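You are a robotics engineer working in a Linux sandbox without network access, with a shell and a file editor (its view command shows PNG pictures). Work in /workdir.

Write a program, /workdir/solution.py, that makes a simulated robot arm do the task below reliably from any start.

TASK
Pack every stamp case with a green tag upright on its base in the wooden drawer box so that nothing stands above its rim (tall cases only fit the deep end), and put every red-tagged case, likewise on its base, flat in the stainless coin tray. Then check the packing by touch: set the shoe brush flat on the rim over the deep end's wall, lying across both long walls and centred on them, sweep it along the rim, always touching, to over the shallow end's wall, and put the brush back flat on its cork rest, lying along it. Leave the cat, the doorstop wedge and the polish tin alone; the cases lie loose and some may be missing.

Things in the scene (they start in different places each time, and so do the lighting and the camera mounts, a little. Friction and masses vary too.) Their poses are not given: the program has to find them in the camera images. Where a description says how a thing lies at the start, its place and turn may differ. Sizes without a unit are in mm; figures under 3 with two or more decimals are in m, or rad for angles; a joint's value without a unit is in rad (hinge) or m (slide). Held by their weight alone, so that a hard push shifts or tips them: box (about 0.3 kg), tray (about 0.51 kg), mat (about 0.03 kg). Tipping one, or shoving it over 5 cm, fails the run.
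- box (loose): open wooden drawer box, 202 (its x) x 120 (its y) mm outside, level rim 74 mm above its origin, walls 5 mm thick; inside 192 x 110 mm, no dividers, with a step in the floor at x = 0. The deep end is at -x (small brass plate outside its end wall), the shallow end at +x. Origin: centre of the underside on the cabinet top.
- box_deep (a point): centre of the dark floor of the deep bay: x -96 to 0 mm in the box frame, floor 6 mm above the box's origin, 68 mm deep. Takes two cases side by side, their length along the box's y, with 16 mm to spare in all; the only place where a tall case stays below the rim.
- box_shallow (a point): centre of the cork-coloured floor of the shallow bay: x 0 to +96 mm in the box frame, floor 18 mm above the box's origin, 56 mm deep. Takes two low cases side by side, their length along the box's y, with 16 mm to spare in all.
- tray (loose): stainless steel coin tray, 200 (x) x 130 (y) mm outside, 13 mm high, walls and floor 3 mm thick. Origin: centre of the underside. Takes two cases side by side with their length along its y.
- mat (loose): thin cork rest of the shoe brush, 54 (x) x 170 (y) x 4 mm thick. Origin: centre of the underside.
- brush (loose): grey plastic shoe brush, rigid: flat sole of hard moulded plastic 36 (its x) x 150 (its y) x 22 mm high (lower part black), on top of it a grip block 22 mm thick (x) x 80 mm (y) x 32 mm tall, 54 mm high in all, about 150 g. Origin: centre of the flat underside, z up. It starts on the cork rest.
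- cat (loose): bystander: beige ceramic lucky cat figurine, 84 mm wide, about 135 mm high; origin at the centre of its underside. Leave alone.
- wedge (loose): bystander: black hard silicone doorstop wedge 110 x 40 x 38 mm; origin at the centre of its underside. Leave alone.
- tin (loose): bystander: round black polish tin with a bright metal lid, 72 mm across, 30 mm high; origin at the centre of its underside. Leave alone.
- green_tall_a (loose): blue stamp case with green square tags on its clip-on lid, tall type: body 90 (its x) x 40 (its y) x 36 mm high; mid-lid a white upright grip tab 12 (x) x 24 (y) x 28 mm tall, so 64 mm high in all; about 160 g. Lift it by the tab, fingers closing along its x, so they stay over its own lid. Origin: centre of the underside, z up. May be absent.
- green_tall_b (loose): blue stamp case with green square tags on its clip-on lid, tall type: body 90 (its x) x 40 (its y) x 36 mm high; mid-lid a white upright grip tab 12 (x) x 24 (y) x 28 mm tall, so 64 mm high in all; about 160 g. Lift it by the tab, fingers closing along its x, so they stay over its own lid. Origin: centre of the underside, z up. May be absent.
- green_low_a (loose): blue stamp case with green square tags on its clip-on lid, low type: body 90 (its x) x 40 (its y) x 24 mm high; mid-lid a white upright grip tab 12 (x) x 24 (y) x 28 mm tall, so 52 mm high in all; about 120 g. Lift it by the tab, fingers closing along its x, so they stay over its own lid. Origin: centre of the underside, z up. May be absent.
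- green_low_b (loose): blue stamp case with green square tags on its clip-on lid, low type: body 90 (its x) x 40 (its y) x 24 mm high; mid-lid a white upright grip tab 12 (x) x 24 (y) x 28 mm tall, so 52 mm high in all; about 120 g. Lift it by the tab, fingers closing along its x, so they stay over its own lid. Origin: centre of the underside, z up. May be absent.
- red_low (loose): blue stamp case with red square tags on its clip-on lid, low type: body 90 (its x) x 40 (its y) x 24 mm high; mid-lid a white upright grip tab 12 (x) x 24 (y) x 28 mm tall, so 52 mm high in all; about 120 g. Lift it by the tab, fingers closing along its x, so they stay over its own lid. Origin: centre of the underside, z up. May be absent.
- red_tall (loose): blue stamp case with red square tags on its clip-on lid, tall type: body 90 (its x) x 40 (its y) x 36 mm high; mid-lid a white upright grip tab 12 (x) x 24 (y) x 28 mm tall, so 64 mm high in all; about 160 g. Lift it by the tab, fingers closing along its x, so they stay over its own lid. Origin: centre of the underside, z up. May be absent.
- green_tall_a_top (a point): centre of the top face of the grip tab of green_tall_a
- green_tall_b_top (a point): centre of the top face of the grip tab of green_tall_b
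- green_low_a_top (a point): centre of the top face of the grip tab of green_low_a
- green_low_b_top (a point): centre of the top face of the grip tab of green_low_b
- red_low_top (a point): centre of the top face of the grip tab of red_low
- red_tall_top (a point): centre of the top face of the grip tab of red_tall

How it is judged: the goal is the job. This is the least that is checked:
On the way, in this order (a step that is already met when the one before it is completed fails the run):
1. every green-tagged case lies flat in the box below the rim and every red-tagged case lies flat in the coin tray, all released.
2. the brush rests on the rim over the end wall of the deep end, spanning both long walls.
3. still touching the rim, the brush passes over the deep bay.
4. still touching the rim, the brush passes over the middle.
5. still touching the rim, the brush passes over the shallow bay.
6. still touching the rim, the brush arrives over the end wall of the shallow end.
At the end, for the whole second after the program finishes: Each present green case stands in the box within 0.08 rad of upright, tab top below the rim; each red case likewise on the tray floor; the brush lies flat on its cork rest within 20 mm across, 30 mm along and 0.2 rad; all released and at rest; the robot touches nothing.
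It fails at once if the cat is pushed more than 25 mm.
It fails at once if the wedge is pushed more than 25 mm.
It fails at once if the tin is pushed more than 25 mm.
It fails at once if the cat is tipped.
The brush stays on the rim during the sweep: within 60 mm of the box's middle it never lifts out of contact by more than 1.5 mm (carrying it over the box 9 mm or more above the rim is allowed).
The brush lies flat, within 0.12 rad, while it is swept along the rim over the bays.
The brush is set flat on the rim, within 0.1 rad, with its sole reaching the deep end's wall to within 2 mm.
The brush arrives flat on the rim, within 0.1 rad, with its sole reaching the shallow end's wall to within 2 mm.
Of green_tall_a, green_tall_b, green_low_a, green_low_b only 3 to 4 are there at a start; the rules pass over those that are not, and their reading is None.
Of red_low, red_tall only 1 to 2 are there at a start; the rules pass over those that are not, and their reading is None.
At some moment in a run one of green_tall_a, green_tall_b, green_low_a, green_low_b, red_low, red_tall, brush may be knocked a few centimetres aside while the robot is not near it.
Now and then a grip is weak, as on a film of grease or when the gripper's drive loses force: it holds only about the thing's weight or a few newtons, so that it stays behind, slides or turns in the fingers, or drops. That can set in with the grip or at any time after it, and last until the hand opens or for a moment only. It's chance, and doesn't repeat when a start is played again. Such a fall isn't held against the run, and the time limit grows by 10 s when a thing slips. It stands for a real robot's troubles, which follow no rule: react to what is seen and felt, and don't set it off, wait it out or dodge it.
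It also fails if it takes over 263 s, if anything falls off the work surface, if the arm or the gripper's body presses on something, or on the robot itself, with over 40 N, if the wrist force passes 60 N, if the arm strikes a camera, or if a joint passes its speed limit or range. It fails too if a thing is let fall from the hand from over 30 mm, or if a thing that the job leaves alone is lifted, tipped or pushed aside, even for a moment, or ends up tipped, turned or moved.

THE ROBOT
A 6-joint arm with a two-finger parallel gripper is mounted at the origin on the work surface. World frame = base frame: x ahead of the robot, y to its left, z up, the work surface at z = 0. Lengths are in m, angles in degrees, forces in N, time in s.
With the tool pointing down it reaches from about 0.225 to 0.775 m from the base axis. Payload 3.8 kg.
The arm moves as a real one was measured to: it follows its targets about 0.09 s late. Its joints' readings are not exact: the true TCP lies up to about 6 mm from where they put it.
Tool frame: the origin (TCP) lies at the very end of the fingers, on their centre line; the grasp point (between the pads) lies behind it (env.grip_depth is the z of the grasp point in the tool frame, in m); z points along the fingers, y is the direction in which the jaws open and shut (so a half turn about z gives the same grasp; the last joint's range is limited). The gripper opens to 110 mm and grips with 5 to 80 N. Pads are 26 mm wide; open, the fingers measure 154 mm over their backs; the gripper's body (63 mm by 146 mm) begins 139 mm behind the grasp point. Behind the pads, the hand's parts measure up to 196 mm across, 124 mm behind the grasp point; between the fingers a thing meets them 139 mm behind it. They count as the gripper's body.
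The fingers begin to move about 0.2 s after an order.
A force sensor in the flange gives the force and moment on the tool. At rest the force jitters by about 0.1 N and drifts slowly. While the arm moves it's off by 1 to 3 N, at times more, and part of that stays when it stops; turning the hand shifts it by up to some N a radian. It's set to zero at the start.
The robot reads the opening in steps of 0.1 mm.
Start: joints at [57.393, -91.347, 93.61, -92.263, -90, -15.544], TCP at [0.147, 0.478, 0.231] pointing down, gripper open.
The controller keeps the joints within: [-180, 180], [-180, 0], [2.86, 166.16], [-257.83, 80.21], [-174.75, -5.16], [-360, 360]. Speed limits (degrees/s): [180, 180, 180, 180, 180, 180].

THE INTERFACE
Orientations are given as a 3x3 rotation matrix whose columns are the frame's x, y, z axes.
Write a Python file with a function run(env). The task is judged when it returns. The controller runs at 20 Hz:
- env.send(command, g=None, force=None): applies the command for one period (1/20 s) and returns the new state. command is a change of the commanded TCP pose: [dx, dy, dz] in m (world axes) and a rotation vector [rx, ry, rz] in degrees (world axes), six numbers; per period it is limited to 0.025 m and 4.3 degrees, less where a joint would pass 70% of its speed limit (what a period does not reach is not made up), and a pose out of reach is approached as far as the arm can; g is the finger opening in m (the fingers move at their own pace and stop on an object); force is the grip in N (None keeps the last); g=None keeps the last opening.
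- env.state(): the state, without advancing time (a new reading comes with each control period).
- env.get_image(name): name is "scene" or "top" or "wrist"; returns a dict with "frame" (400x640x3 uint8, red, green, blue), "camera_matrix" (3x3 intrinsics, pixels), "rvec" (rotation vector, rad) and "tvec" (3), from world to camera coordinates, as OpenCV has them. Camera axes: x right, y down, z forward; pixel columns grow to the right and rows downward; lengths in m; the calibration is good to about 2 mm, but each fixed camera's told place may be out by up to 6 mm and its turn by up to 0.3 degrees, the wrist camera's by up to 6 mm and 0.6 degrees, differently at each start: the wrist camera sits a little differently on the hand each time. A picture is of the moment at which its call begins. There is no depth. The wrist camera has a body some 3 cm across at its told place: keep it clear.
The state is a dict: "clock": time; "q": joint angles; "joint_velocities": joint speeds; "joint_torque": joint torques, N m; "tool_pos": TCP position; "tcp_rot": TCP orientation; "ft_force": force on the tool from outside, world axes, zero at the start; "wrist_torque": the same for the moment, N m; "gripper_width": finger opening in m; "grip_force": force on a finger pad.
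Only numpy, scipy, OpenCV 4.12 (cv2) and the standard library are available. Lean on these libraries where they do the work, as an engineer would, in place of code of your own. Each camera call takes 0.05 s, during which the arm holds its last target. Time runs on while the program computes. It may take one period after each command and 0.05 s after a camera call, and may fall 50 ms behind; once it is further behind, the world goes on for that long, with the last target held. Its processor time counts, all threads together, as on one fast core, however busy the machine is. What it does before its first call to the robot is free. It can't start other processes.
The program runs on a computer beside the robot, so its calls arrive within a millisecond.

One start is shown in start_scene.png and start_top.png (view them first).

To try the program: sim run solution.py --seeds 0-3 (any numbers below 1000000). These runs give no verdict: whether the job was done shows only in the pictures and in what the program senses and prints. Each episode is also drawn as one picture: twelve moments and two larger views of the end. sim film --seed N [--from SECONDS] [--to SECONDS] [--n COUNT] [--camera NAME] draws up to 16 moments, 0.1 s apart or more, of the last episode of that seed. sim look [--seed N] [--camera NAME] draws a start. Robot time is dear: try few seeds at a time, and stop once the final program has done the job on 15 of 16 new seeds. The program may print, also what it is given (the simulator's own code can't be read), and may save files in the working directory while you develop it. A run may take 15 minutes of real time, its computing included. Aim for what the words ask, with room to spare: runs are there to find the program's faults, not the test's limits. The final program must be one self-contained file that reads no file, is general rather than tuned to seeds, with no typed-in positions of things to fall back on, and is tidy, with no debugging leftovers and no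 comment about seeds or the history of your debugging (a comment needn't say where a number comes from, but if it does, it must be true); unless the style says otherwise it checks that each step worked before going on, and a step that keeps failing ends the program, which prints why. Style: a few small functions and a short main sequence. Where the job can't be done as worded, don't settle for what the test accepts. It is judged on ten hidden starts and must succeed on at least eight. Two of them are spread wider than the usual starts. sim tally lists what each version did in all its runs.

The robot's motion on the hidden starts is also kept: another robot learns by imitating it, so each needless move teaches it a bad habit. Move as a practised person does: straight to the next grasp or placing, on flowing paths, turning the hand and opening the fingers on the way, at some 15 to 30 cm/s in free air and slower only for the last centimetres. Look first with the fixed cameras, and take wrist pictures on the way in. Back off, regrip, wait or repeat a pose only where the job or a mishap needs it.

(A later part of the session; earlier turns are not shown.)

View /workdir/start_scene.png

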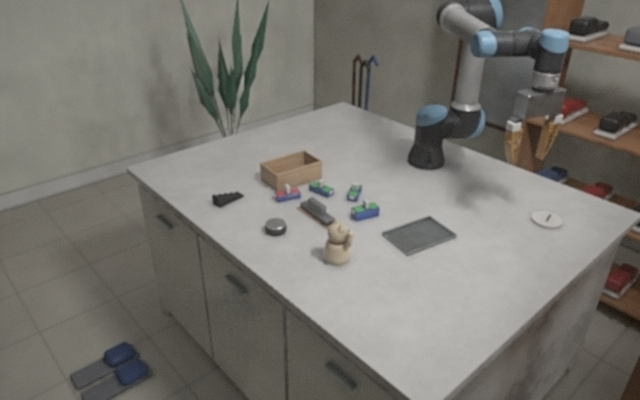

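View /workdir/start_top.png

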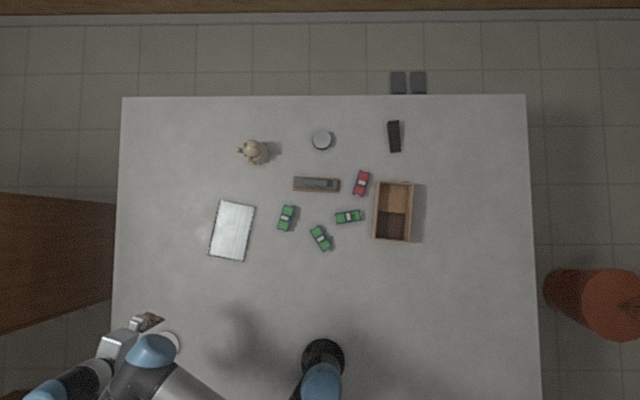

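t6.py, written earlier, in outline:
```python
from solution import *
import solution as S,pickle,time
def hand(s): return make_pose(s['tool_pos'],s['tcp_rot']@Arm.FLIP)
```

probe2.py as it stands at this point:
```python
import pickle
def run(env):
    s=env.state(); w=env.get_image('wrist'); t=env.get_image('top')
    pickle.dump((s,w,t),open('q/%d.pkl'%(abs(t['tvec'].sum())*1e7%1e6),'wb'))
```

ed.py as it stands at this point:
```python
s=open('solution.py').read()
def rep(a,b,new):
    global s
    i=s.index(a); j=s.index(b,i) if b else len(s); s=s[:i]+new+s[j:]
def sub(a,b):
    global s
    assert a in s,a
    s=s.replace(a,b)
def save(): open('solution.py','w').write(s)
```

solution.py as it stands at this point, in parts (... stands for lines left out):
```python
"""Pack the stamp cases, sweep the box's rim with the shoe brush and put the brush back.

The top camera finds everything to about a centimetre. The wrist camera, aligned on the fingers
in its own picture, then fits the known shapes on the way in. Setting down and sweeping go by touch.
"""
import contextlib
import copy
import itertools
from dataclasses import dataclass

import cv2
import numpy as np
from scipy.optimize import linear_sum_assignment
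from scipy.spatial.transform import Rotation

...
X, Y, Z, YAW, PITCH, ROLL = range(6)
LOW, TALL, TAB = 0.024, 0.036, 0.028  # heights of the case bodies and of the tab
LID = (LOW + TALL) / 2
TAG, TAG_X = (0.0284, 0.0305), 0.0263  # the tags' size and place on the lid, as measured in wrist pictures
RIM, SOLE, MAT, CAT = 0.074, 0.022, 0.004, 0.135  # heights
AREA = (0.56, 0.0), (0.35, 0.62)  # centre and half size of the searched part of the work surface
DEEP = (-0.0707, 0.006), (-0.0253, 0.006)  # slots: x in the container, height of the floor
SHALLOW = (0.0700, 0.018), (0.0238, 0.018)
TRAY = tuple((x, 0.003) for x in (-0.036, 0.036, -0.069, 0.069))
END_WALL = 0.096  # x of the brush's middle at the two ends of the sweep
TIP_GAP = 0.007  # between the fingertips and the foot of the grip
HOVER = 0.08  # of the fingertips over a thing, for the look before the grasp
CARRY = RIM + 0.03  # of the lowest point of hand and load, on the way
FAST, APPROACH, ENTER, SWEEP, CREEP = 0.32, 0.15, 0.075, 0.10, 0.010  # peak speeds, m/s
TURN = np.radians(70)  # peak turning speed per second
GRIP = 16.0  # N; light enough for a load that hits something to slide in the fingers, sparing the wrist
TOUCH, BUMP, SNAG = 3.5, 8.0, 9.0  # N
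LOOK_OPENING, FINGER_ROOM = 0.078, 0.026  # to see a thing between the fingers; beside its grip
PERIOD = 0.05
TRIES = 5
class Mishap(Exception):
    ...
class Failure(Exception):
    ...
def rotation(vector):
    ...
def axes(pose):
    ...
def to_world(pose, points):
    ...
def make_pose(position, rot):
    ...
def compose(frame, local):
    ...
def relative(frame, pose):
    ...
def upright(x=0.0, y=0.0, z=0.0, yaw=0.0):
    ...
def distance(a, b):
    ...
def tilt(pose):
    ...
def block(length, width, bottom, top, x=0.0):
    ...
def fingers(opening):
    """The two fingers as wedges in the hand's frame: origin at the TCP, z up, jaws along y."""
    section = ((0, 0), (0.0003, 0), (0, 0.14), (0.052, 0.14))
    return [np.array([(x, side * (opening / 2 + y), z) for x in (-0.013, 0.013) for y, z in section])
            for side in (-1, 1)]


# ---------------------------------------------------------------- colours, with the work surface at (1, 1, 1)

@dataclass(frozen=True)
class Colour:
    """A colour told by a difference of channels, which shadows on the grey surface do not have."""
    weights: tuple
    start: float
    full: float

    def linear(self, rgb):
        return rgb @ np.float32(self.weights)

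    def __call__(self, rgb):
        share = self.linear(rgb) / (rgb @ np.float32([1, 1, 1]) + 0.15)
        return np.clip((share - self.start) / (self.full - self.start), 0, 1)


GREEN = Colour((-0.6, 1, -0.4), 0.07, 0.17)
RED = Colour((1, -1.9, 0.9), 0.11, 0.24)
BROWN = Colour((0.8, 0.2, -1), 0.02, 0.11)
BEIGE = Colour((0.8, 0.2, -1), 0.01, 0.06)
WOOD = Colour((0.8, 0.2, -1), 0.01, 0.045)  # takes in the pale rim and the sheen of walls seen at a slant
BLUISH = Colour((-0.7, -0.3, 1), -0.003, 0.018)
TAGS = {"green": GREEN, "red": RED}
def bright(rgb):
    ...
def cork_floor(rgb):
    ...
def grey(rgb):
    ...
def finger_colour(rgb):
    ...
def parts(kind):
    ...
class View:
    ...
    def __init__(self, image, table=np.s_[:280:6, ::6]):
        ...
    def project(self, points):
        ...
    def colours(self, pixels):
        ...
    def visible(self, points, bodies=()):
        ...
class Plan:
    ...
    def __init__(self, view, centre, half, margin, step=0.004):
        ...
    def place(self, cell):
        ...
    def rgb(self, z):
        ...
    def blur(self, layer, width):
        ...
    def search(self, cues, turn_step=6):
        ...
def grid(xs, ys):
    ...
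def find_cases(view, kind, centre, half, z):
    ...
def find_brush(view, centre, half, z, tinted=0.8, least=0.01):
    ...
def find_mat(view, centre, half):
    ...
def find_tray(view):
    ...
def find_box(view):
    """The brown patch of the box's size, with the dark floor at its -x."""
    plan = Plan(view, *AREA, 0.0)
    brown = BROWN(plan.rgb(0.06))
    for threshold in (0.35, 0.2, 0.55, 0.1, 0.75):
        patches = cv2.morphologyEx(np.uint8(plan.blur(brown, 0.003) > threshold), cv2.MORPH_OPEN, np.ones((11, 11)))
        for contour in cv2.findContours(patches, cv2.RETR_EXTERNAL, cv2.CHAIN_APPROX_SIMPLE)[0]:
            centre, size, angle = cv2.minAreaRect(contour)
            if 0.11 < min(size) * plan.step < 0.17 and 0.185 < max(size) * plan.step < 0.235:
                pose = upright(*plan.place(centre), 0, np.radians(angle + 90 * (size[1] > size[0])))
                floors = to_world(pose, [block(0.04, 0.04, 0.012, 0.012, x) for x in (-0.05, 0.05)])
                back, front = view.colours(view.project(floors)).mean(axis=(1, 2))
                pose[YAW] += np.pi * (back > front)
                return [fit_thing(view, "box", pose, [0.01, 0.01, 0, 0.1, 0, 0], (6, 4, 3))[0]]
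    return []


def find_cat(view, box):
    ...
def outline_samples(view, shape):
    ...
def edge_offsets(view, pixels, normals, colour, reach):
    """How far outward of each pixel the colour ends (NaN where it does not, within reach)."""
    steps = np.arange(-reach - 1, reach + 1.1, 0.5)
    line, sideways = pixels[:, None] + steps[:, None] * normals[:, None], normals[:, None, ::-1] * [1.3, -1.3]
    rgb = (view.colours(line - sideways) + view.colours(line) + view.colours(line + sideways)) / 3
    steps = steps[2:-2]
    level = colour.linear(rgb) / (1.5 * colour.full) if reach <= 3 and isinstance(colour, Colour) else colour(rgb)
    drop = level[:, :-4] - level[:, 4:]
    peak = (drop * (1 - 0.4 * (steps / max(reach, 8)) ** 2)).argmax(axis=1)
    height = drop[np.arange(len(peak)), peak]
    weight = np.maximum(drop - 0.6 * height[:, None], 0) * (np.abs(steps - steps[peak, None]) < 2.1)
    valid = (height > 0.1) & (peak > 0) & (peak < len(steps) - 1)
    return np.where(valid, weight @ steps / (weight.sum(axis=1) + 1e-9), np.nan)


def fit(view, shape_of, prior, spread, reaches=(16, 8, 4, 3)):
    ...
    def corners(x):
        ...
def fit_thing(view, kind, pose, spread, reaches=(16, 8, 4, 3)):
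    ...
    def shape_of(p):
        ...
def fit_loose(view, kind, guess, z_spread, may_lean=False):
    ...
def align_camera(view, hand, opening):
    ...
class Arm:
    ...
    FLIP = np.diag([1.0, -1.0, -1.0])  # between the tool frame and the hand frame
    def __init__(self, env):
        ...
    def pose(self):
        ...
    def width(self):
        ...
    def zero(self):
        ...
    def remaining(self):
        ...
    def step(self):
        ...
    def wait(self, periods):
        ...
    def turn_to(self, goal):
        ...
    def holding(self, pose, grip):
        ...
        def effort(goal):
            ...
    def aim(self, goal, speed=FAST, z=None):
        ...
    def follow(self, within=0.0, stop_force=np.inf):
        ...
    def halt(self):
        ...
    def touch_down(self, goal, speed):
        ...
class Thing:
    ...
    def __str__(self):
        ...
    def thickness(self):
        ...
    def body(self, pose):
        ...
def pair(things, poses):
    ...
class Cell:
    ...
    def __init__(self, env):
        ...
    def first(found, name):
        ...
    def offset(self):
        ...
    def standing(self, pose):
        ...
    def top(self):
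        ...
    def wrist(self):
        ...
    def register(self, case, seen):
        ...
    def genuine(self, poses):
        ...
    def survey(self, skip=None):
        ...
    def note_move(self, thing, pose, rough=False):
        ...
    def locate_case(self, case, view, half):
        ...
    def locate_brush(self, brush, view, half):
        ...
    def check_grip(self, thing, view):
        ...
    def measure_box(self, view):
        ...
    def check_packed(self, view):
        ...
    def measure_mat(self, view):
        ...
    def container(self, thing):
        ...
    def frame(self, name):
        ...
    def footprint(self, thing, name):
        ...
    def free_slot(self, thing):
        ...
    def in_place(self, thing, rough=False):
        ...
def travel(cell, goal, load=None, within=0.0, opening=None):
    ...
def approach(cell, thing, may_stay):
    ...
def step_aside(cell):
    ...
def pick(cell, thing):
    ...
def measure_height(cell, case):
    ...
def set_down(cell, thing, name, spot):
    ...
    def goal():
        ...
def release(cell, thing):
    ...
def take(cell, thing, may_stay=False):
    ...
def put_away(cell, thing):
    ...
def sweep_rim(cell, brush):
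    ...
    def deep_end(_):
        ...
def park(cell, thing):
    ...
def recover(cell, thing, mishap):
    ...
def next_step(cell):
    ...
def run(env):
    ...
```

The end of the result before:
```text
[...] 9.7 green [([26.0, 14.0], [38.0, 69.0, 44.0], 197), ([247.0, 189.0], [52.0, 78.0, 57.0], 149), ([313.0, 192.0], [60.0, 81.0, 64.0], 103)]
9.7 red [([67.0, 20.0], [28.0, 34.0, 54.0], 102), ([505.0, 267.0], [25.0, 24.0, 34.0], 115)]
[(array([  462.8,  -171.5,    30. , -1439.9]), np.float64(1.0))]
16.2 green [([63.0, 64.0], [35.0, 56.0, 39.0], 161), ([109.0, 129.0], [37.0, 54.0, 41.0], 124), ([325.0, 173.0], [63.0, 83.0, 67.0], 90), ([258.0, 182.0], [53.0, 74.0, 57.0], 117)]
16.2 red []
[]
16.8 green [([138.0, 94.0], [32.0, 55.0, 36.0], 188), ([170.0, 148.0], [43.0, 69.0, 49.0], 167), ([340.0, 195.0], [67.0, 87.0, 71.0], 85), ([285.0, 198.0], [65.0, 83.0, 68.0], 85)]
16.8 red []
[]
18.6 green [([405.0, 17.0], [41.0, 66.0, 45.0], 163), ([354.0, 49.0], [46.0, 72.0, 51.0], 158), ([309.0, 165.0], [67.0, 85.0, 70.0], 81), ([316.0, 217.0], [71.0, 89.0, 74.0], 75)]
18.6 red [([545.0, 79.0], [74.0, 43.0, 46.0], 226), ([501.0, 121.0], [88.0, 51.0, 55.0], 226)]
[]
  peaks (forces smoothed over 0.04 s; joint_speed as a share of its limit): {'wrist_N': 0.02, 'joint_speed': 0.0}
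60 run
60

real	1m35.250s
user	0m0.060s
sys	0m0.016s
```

```bash
cd /workdir; cat > t30.py <<'E'
from t6 import *
import glob,sys
ims=[];W=[]
for n,f in enumerate(sorted(glob.glob('q/*.pkl'))):
    s,w,t=pickle.load(open(f,'rb')); v=View(t,np.s_[100:300:5,130:510:5]); im=np.ascontiguousarray(t['frame'][...,::-1])
    def poly(p,l,wd,z,col): cv2.polylines(im,[cv2.convexHull(np.int32(v.project(to_world(p,block(l,wd,z,z)))*16))],True,col,1,cv2.LINE_AA,4)
    e,m=align_camera(View(w),hand(s),s['gripper_width'])
    B=find_box(v); Tr=find_tray(v); M=find_mat(v,*AREA); C={k:find_cases(v,k,*AREA,LID) for k in TAGS}
    d=[]
    for b in B:
        poly(b,.202,.12,RIM,(0,255,255)); cv2.circle(im,tuple(np.int32(v.project(to_world(b,[-.125,0,RIM]))).tolist()),3,(0,0,255),-1)
        fl=v.colours(v.project(to_world(b,[block(.04,.04,.012,.012,x) for x in(-.05,.05)]))); d=np.r_[fl.mean(axis=(1,2)),BROWN.linear(fl).mean(1)]*100
        cv2.circle(im,tuple(np.int32(v.project(find_cat(v,b)[:3]+[0,0,.07])).tolist()),4,(255,0,255),-1)
    for p in Tr: poly(p,.2,.13,.013,(255,255,0))
    for p in M: poly(p,.054,.17,0,(255,0,0))
    for k in C:
        for p in C[k]: poly(p,.11,.06,0,(0,255,0) if k=='green' else (0,0,255))
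    print(n,len(B),len(Tr),len(M),len(C['green']),len(C['red']),'cam %.2f'%m,d)
    ims.append(cv2.putText(im[90:300,130:510].copy(),str(n),(3,205),0,.6,(0,0,0),2)); W.append(cv2.resize(w['frame'][...,::-1],(192,120),interpolation=cv2.INTER_AREA))
for name,a in (('o.png',ims[:30]),('o2.png',ims[30:60])): cv2.imwrite(name,np.vstack([np.hstack(a[k:k+5]) for k in range(0,30,5)]))
E
python3 t30.py
```

View /workdir/o.png

View /workdir/o2.png

```text
0 1 1 1 4 1 cam 0.74 [50.5 61.  11.9 22.5]
1 1 1 1 4 2 cam 0.79 [23.7 46.9  9.6 23.8]
2 1 1 1 4 1 cam 0.76 [44.4 65.1  8.4 20.5]
3 1 1 1 4 1 cam 0.83 [39.5 65.2 11.8 28.3]
4 1 1 1 3 2 cam 0.77 [24.8 55.5 10.7 23.6]
5 1 1 1 4 1 cam 0.75 [25.5 44.9 11.5 22.9]
6 1 1 1 4 1 cam 0.75 [31.4 65.7 10.1 27.7]
7 1 1 1 2 1 cam 0.76 [26.8 46.7 10.3 20. ]
8 1 1 1 4 2 cam 0.74 [31.1 53.  10.  26.1]
9 1 1 1 4 1 cam 0.80 [32.6 71.1  7.5 28.6]
10 1 1 1 3 1 cam 0.76 [40.8 78.9  7.9 28.2]
11 1 1 1 3 1 cam 0.77 [49.7 70.5  9.3 27.8]
12 1 1 1 3 2 cam 0.73 [27.2 59.  10.6 27.2]
13 1 1 1 4 1 cam 0.77 [40.9 54.2 10.9 20.2]
14 1 1 1 3 1 cam 0.74 [31.  68.5 12.  29.1]
15 1 1 1 3 1 cam 0.75 [43.5 55.2  9.8 15. ]
16 1 1 1 4 2 cam 0.77 [40.3 66.3 12.1 26.9]
17 1 1 1 4 1 cam 0.78 [33.  47.9  8.1 19.1]
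18 1 1 1 3 2 cam 0.77 [43.9 53.8  9.1 20.8]
19 1 1 1 3 1 cam 0.78 [60.2 73.9  8.9 24.7]
20 1 1 1 3 1 cam 0.77 [51.5 80.6  7.3 26.8]
21 1 1 1 4 1 cam 0.75 [46.5 64.  10.4 20. ]
22 1 1 1 4 1 cam 0.76 [47.6 69.2 11.2 26.8]
23 1 1 1 3 1 cam 0.77 [26.8 49.3 10.  21.4]
24 1 1 1 3 1 cam 0.72 [39.6 70.4 11.1 26.9]
25 1 1 1 3 1 cam 0.74 [39.8 66.5 10.6 27.3]
26 1 1 1 4 1 cam 0.74 [32.5 72.5 12.9 30.9]
27 1 1 1 4 1 cam 0.75 [30.1 44.9 13.3 23.4]
28 1 1 1 4 1 cam 0.76 [40.5 67.8  7.5 24.7]
29 1 1 1 3 2 cam 0.75 [32.6 75.9 13.1 32.1]
30 1 1 1 4 2 cam 0.75 [32.6 47.7 13.3 22.2]
31 1 1 1 3 1 cam 0.76 [40.3 66.6 10.5 29.1]
32 1 1 1 4 2 cam 0.78 [33.2 52.5 14.5 25.6]
33 1 1 1 4 2 cam 0.76 [37.1 54.6  9.2 18.9]
34 1 1 1 3 1 cam 0.77 [39.1 51.1 14.3 24.4]
35 1 1 1 4 1 cam 0.76 [28.8 61.3 11.7 27.7]
36 1 1 1 3 1 cam 0.73 [35.9 57.2 14.3 26.1]
37 1 1 1 4 2 cam 0.79 [28.8 57.3 10.1 25.4]
38 1 1 1 3 2 cam 0.70 [50.7 74.6  9.3 25.8]
39 1 1 1 3 2 cam 0.76 [38.9 56.6  5.9 18.8]
40 1 1 1 3 1 cam 0.75 [39.9 73.4  8.2 24.2]
41 1 1 1 3 2 cam 0.76 [28.4 64.8  9.5 23.9]
42 1 1 1 4 2 cam 0.74 [37.2 48.6 13.3 24.2]
43 1 1 1 2 2 cam 0.81 [53.  74.6  7.1 22.8]
44 1 1 1 4 1 cam 0.77 [45.6 60.4 10.1 20.7]
45 1 1 1 4 2 cam 0.76 [44.6 58.2  6.5 16.1]
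46 1 1 1 3 1 cam 0.79 [32.8 51.2  7.9 20.1]
47 1 1 1 3 1 cam 0.76 [40.1 67.7 12.3 28.4]
48 1 1 1 3 2 cam 0.73 [35.9 53.2  7.1 19.7]
49 1 1 1 2 0 cam 0.77 [58.7 68.8  5.6 11.5]
50 1 1 1 4 1 cam 0.81 [43.7 57.7  9.7 25.4]
51 1 1 1 4 2 cam 0.76 [21.9 50.6 10.6 22.9]
52 1 1 1 3 1 cam 0.75 [40.2 70.9 11.6 27.2]
53 1 1 1 2 1 cam 0.75 [43.  61.4  9.5 21.8]
54 1 1 1 4 1 cam 0.77 [38.7 56.2  6.9 21.2]
55 1 1 1 3 1 cam 0.77 [45.6 69.9  7.7 27.8]
56 1 1 1 3 1 cam 0.78 [40.5 51.6  8.6 17.9]
57 1 1 1 3 1 cam 0.79 [37.8 56.8  8.8 20. ]
58 1 1 1 4 2 cam 0.74 [36.9 61.4 10.9 26.8]
59 0 1 1 3 2 cam 0.74 []
```

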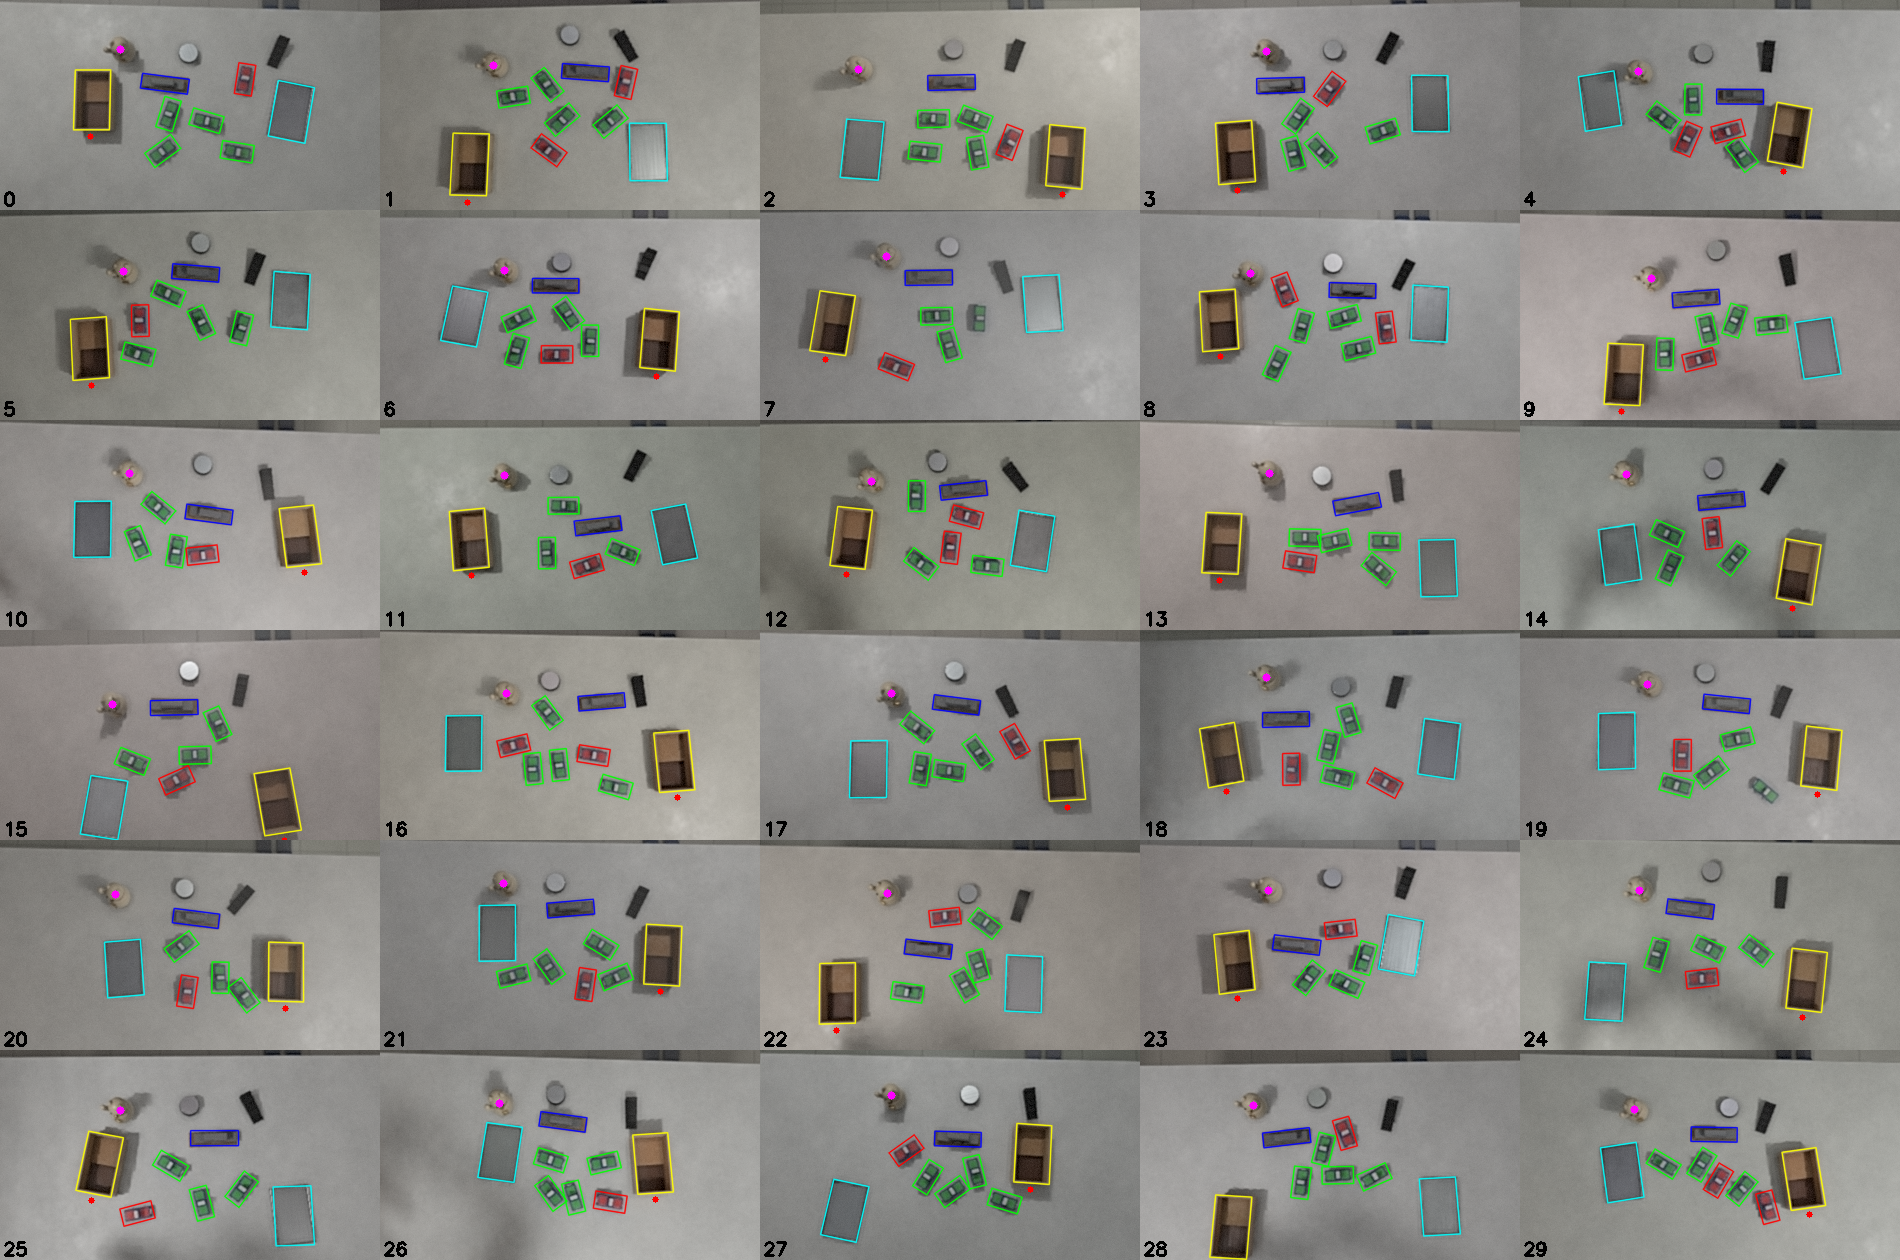

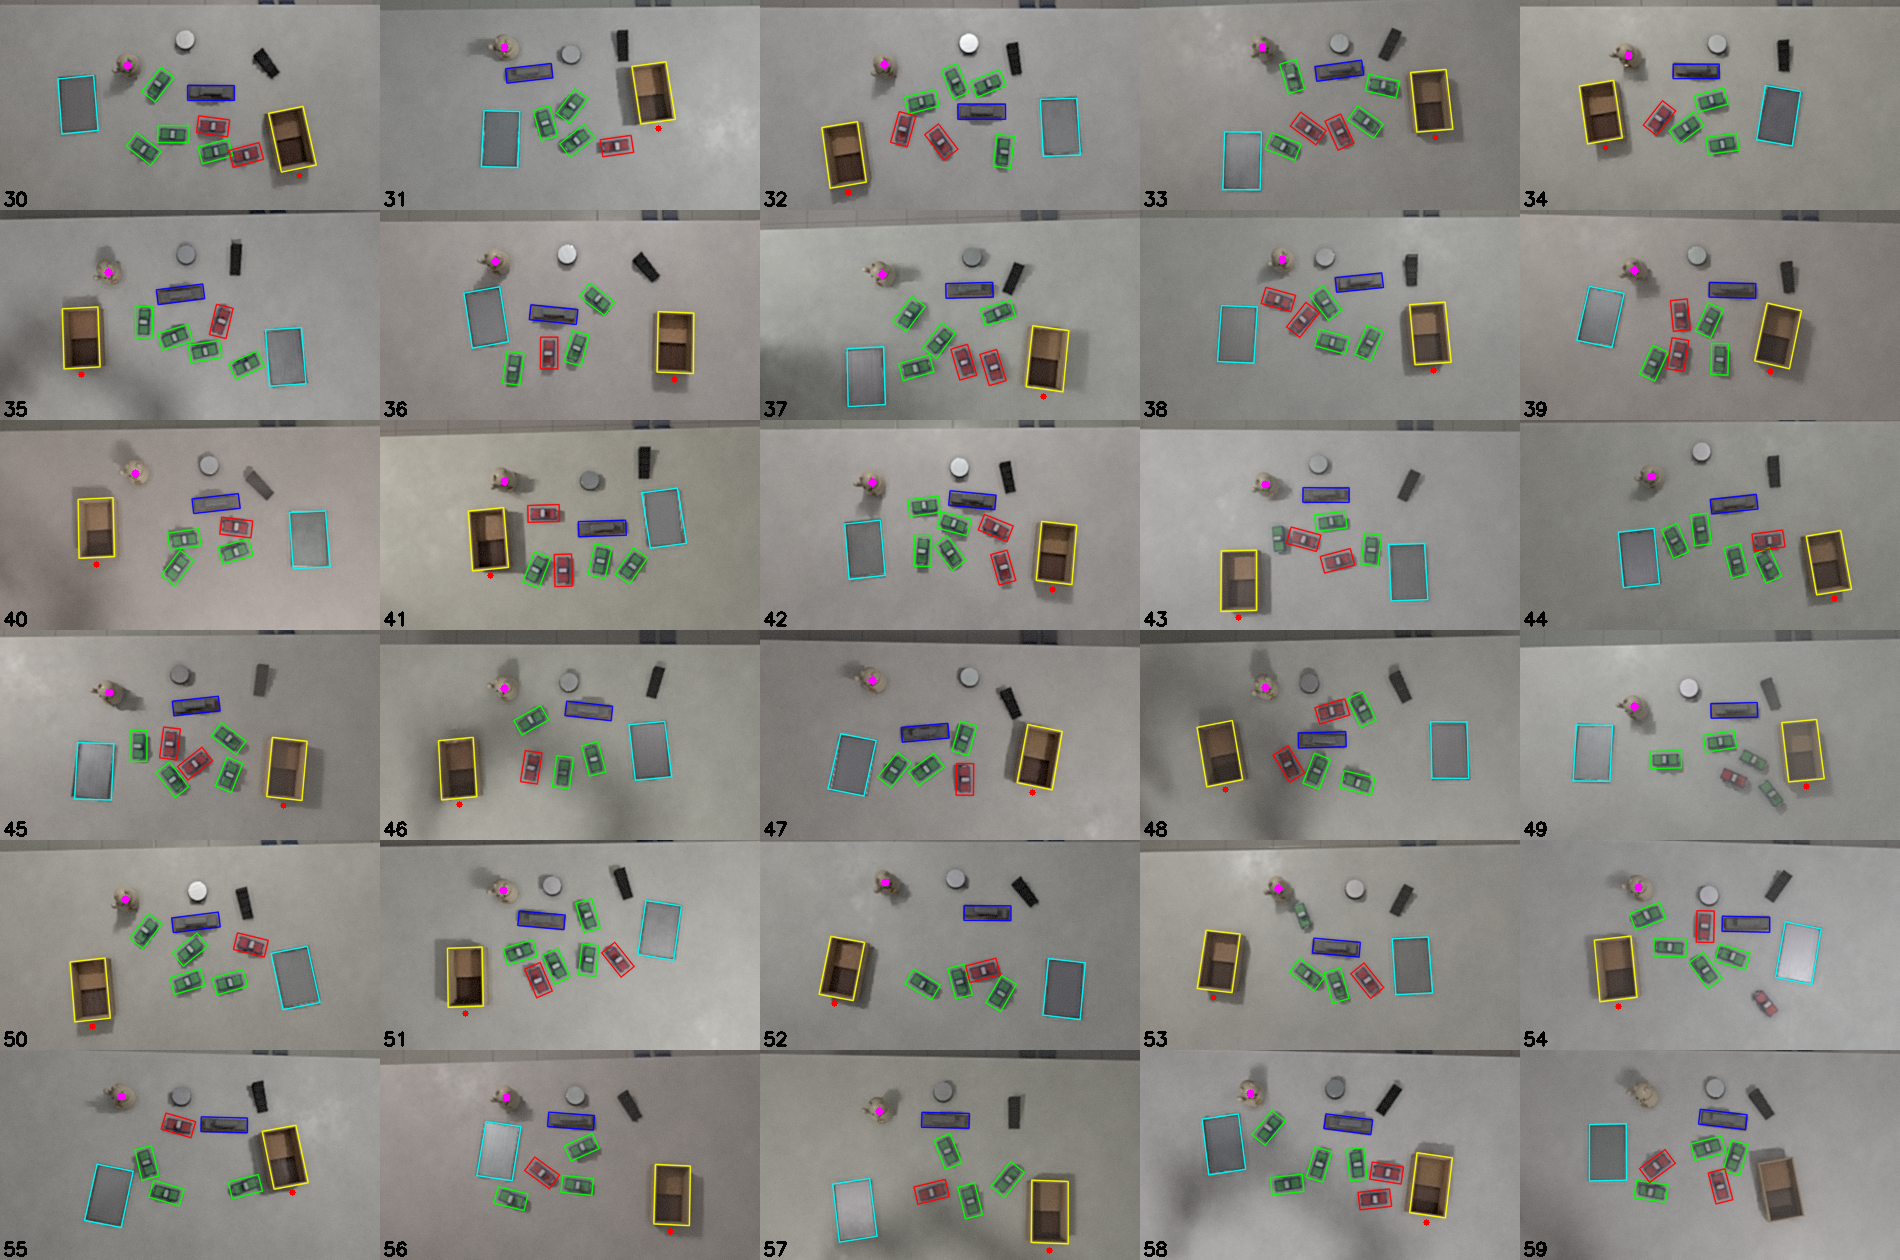

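```bash
cd /workdir; mkdir -p q1; mv q/* q1/; sim run probe2.py --seeds 1060-1149 | tail -1; mkdir -p q2; mv q/* q2/; cat > t31.py <<'E'
from t6 import *
import glob
F=sorted(glob.glob('q1/*.pkl')); ims=[]
for n in (7,19,43,49,53,54,59,45):
    s,w,t=pickle.load(open(F[n],'rb')); v=View(t,np.s_[100:300:5,130:510:5]); rgb=(t['frame']/v.surface)[110:290,180:480]
    g=lambda a:cv2.cvtColor(np.uint8(np.clip(a,0,1)*255),cv2.COLOR_GRAY2BGR)
    sh=lambda w:rgb@np.float32(w)/(rgb.sum(2)+.15)
    ims.append(np.hstack([t['frame'][110:290,180:480,::-1],g(sh(GREEN.weights)/.12),g(sh(RED.weights)/.15),g(sh((1,-1.5,.5))/.12),g(np.minimum(sh(RED.weights),sh((1.4,-.7,-.7)))/.15),g(sh(BROWN.weights)/.1)]))
cv2.imwrite('o.png',np.vstack(ims))
E
python3 t31.py
```

View /workdir/o.png

```text
90 run
```

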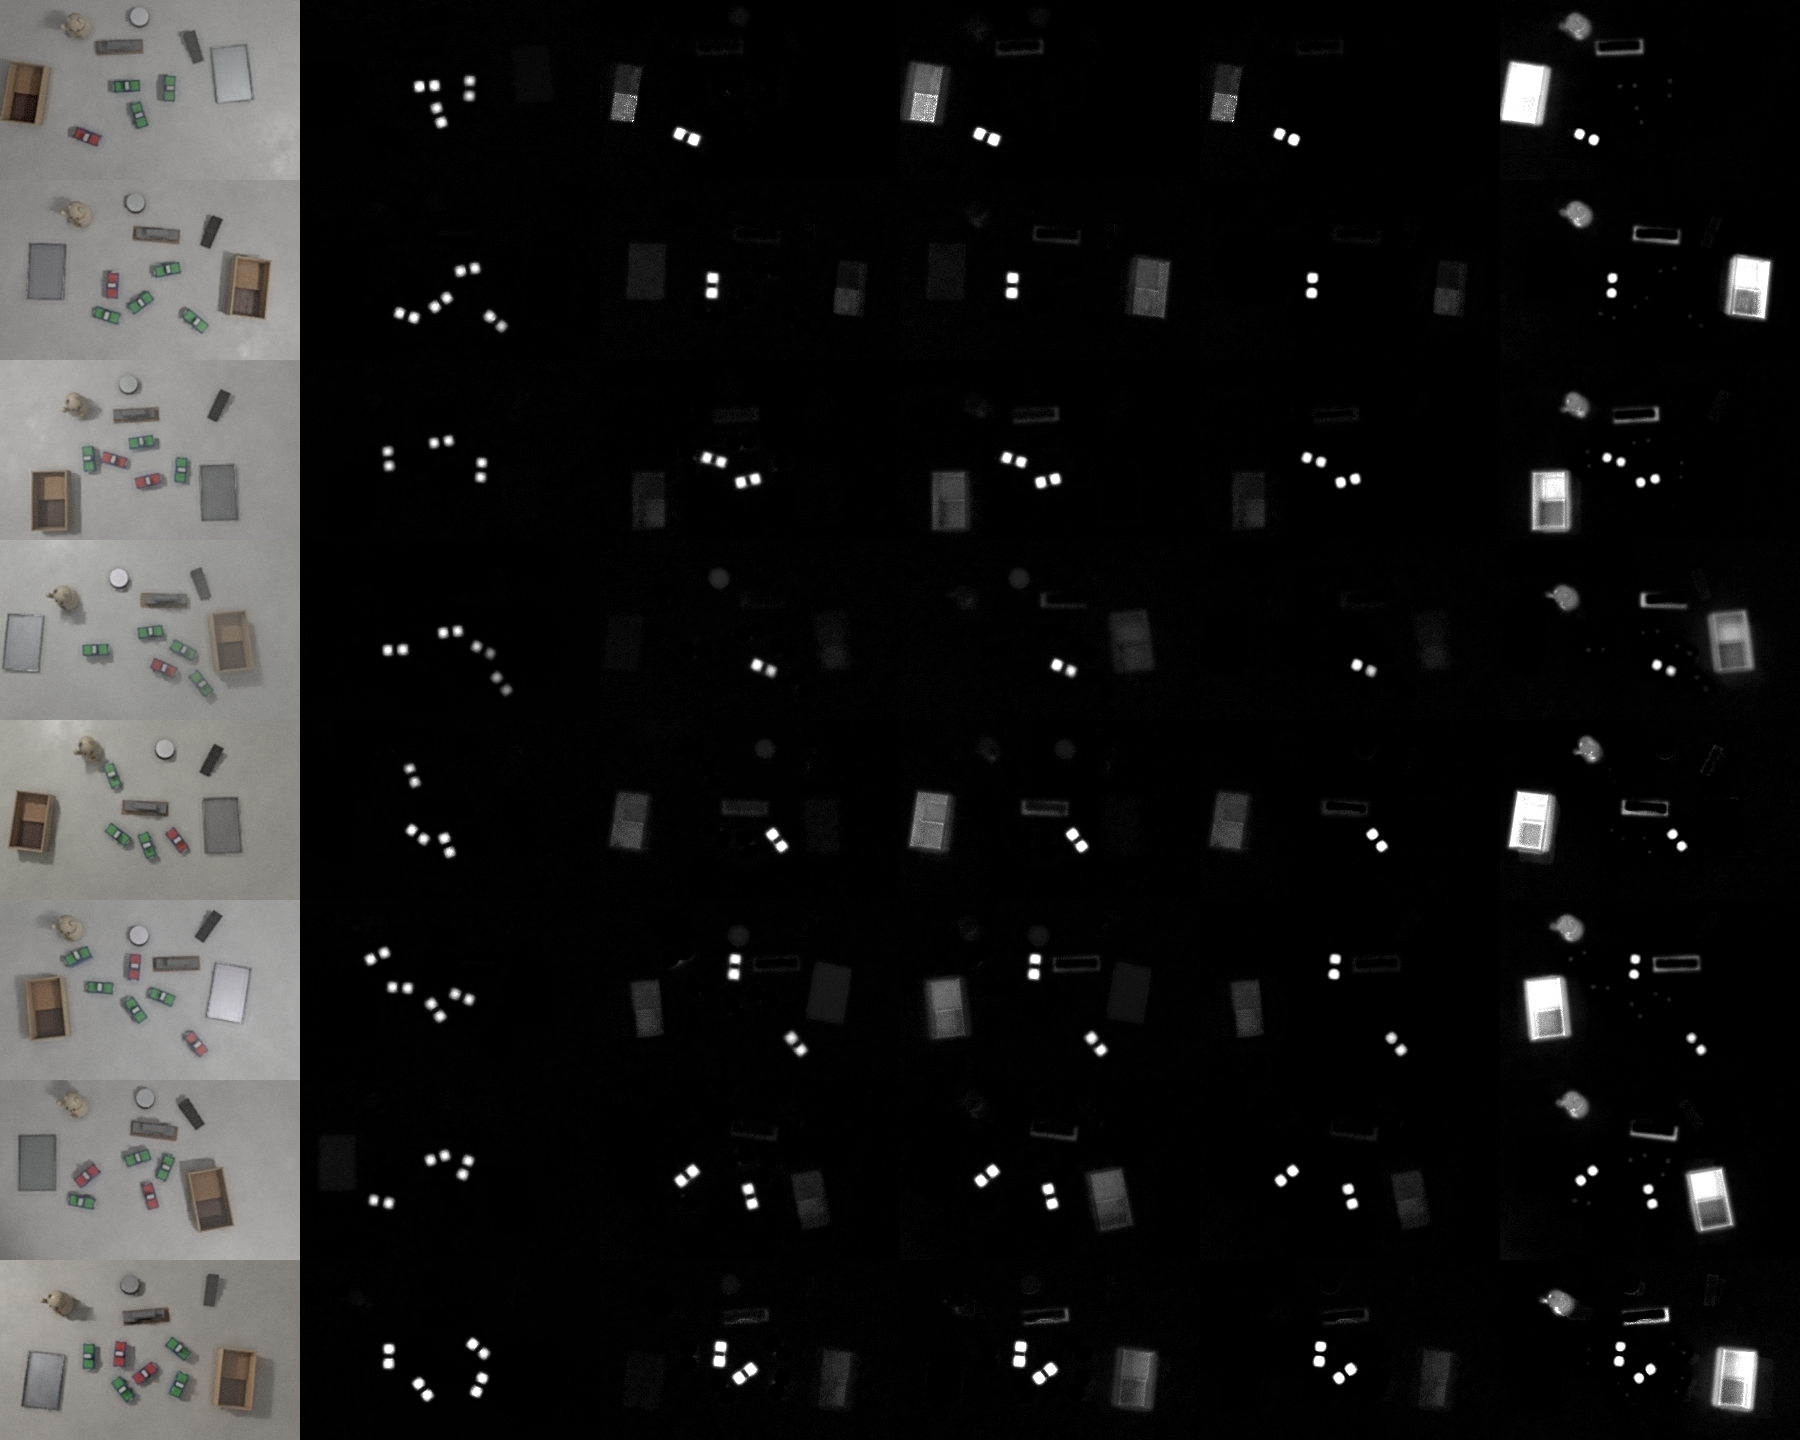

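```bash
cd /workdir; cp solution.py old.py; python3 - <<'E'
from ed import *
rep('''    """A colour told by''','''    def __call__''','''    """A colour told by differences of channels, which shadows on the grey surface do not have."""
    weights: tuple  # for each difference; the smallest counts
    start: float
    full: float

    def linear(self, rgb):
        return functools.reduce(np.minimum, (rgb @ np.float32(weights) for weights in self.weights))

''')
rep('GREEN = Colour','TAGS =','''# Glare and haze on a lens may wash out over half of a colour, so little of it has to be enough.
GREEN = Colour(((-0.6, 1, -0.4),), 0.02, 0.09)
RED = Colour(((1, -1.9, 0.9), (1.4, -0.7, -0.7)), 0.04, 0.12)
BROWN = Colour(((0.8, 0.2, -1),), 0.02, 0.11)
BEIGE = Colour(BROWN.weights, 0.01, 0.06)
WOOD = Colour(BROWN.weights, 0.01, 0.045)  # takes in the pale rim and the sheen of walls seen at a slant
BLUISH = Colour(((-0.7, -0.3, 1),), -0.003, 0.018)
''')
sub('import itertools\n','import functools\nimport itertools\n')
sub('colour.linear(rgb) / (1.5 * colour.full) if','colour.linear(rgb) / 0.15 if')
sub('back, front = view.colours(view.project(floors)).mean(axis=(1, 2))','back, front = BROWN.linear(view.colours(view.project(floors))).mean(axis=1)')
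save()
E
cat > t32.py <<'E'
from t6 import *
import glob
def haze(frame,c,r,a,level):
    yy,xx=np.mgrid[:400,:640]; al=(a*np.exp(-((xx-c[0])**2+(yy-c[1])**2)/(2*r*r)))[...,None]
    f=frame.astype('f4'); f=f+(cv2.GaussianBlur(f,(0,0),1.2)-f)*np.minimum(1,al*1.2)
    return np.uint8(np.clip(f*(1-al)+al*level+np.random.default_rng(0).normal(size=f.shape[:2])[...,None]*al*2,0,255))
TOPS=[pickle.load(open(f,'rb'))[2] for f in sorted(glob.glob('q1/*.pkl'))+sorted(glob.glob('q2/*.pkl'))]
def tv(t): return View(t,np.s_[100:300:5,130:510:5])
SC=[]; _s=Plan.search
def spy(self,*a):
    r=_s(self,*a); SC[:]=r; return r
Plan.search=spy
def scores(v,kind):
    F=find_cases(v,kind,*AREA,LID); on=[max(s for s,p in SC if distance(p,f)<1e-6) for f in F]
    off=max([s for s,p in SC if all(distance(p,f)>.06 for f in F)]+[0]); return F,on,off
if __name__=='__main__':
  rng=np.random.default_rng(0)
  for a in (0,.6):
    ON={k:[] for k in TAGS}; OFF={k:[] for k in TAGS}; bad=[]
    for n,t in enumerate(TOPS):
        v=tv(t); base={k:scores(v,k) for k in TAGS}
        if a:
            allc=[p for k in TAGS for p in base[k][0]]
            v=tv(dict(t,frame=haze(t['frame'],v.project(allc[rng.integers(len(allc))][:3]),60,a*.8,v.surface*1.05)))
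        for k in TAGS:
            F,on,off=scores(v,k); ON[k]+=[(round(float(s),2),n) for s in on]; OFF[k].append((round(float(off),2),n))
            if len(F)!=len(base[k][0]) or len(F) not in ((3,4) if k=='green' else (1,2)): bad.append((n,k,len(F),len(base[k][0])))
    print(a,bad)
    for k in TAGS: print(k,'weakest',sorted(ON[k])[:8],'median',sorted(ON[k])[len(ON[k])//2],'false',sorted(OFF[k])[-6:])
E
python3 t32.py
```

```text
0 [(9, 'green', 5, 5), (12, 'red', 3, 3), (27, 'green', 5, 5), (30, 'red', 3, 3), (65, 'red', 3, 3), (114, 'red', 3, 3), (126, 'red', 3, 3), (134, 'green', 2, 2), (141, 'red', 3, 3)]
green weakest [(0.12, 27), (0.12, 71), (0.14, 29), (0.14, 31), (0.19, 91), (0.29, 49), (0.37, 9), (0.44, 49)] median (0.85, 59) false [(0.66, 37), (0.67, 3), (0.69, 73), (0.77, 42), (0.79, 65), (0.83, 134)]
red weakest [(0.1, 30), (0.1, 92), (0.11, 12), (0.11, 126), (0.11, 141), (0.11, 143), (0.12, 73), (0.12, 114)] median (0.86, 89) false [(0.1, 29), (0.1, 117), (0.1, 128), (0.12, 42), (0.23, 71), (0.3, 39)]
0.6 [(9, 'green', 4, 5), (12, 'red', 2, 3), (27, 'green', 4, 5), (29, 'green', 3, 4), (30, 'red', 2, 3), (31, 'green', 3, 4), (49, 'green', 2, 4), (65, 'red', 2, 3), (71, 'green', 3, 4), (73, 'red', 1, 2), (77, 'red', 1, 2), (79, 'green', 2, 3), (91, 'green', 3, 4), (92, 'red', 1, 2), (95, 'red', 1, 2), (98, 'green', 3, 4), (114, 'red', 2, 3), (126, 'red', 2, 3), (134, 'green', 3, 2), (141, 'red', 2, 3), (143, 'red', 1, 2), (145, 'red', 3, 2)]
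green weakest [(0.11, 46), (0.11, 69), (0.12, 43), (0.12, 86), (0.12, 140), (0.13, 98), (0.13, 113), (0.14, 7)] median (0.55, 81) false [(0.16, 58), (0.16, 99), (0.2, 55), (0.23, 0), (0.23, 42), (0.24, 28)]
red weakest [(0.11, 49), (0.11, 145), (0.16, 54), (0.17, 59), (0.23, 130), (0.24, 112), (0.25, 21), (0.25, 53)] median (0.82, 62) false [(0.06, 16), (0.06, 52), (0.06, 96), (0.08, 47), (0.08, 92), (0.09, 127)]
```

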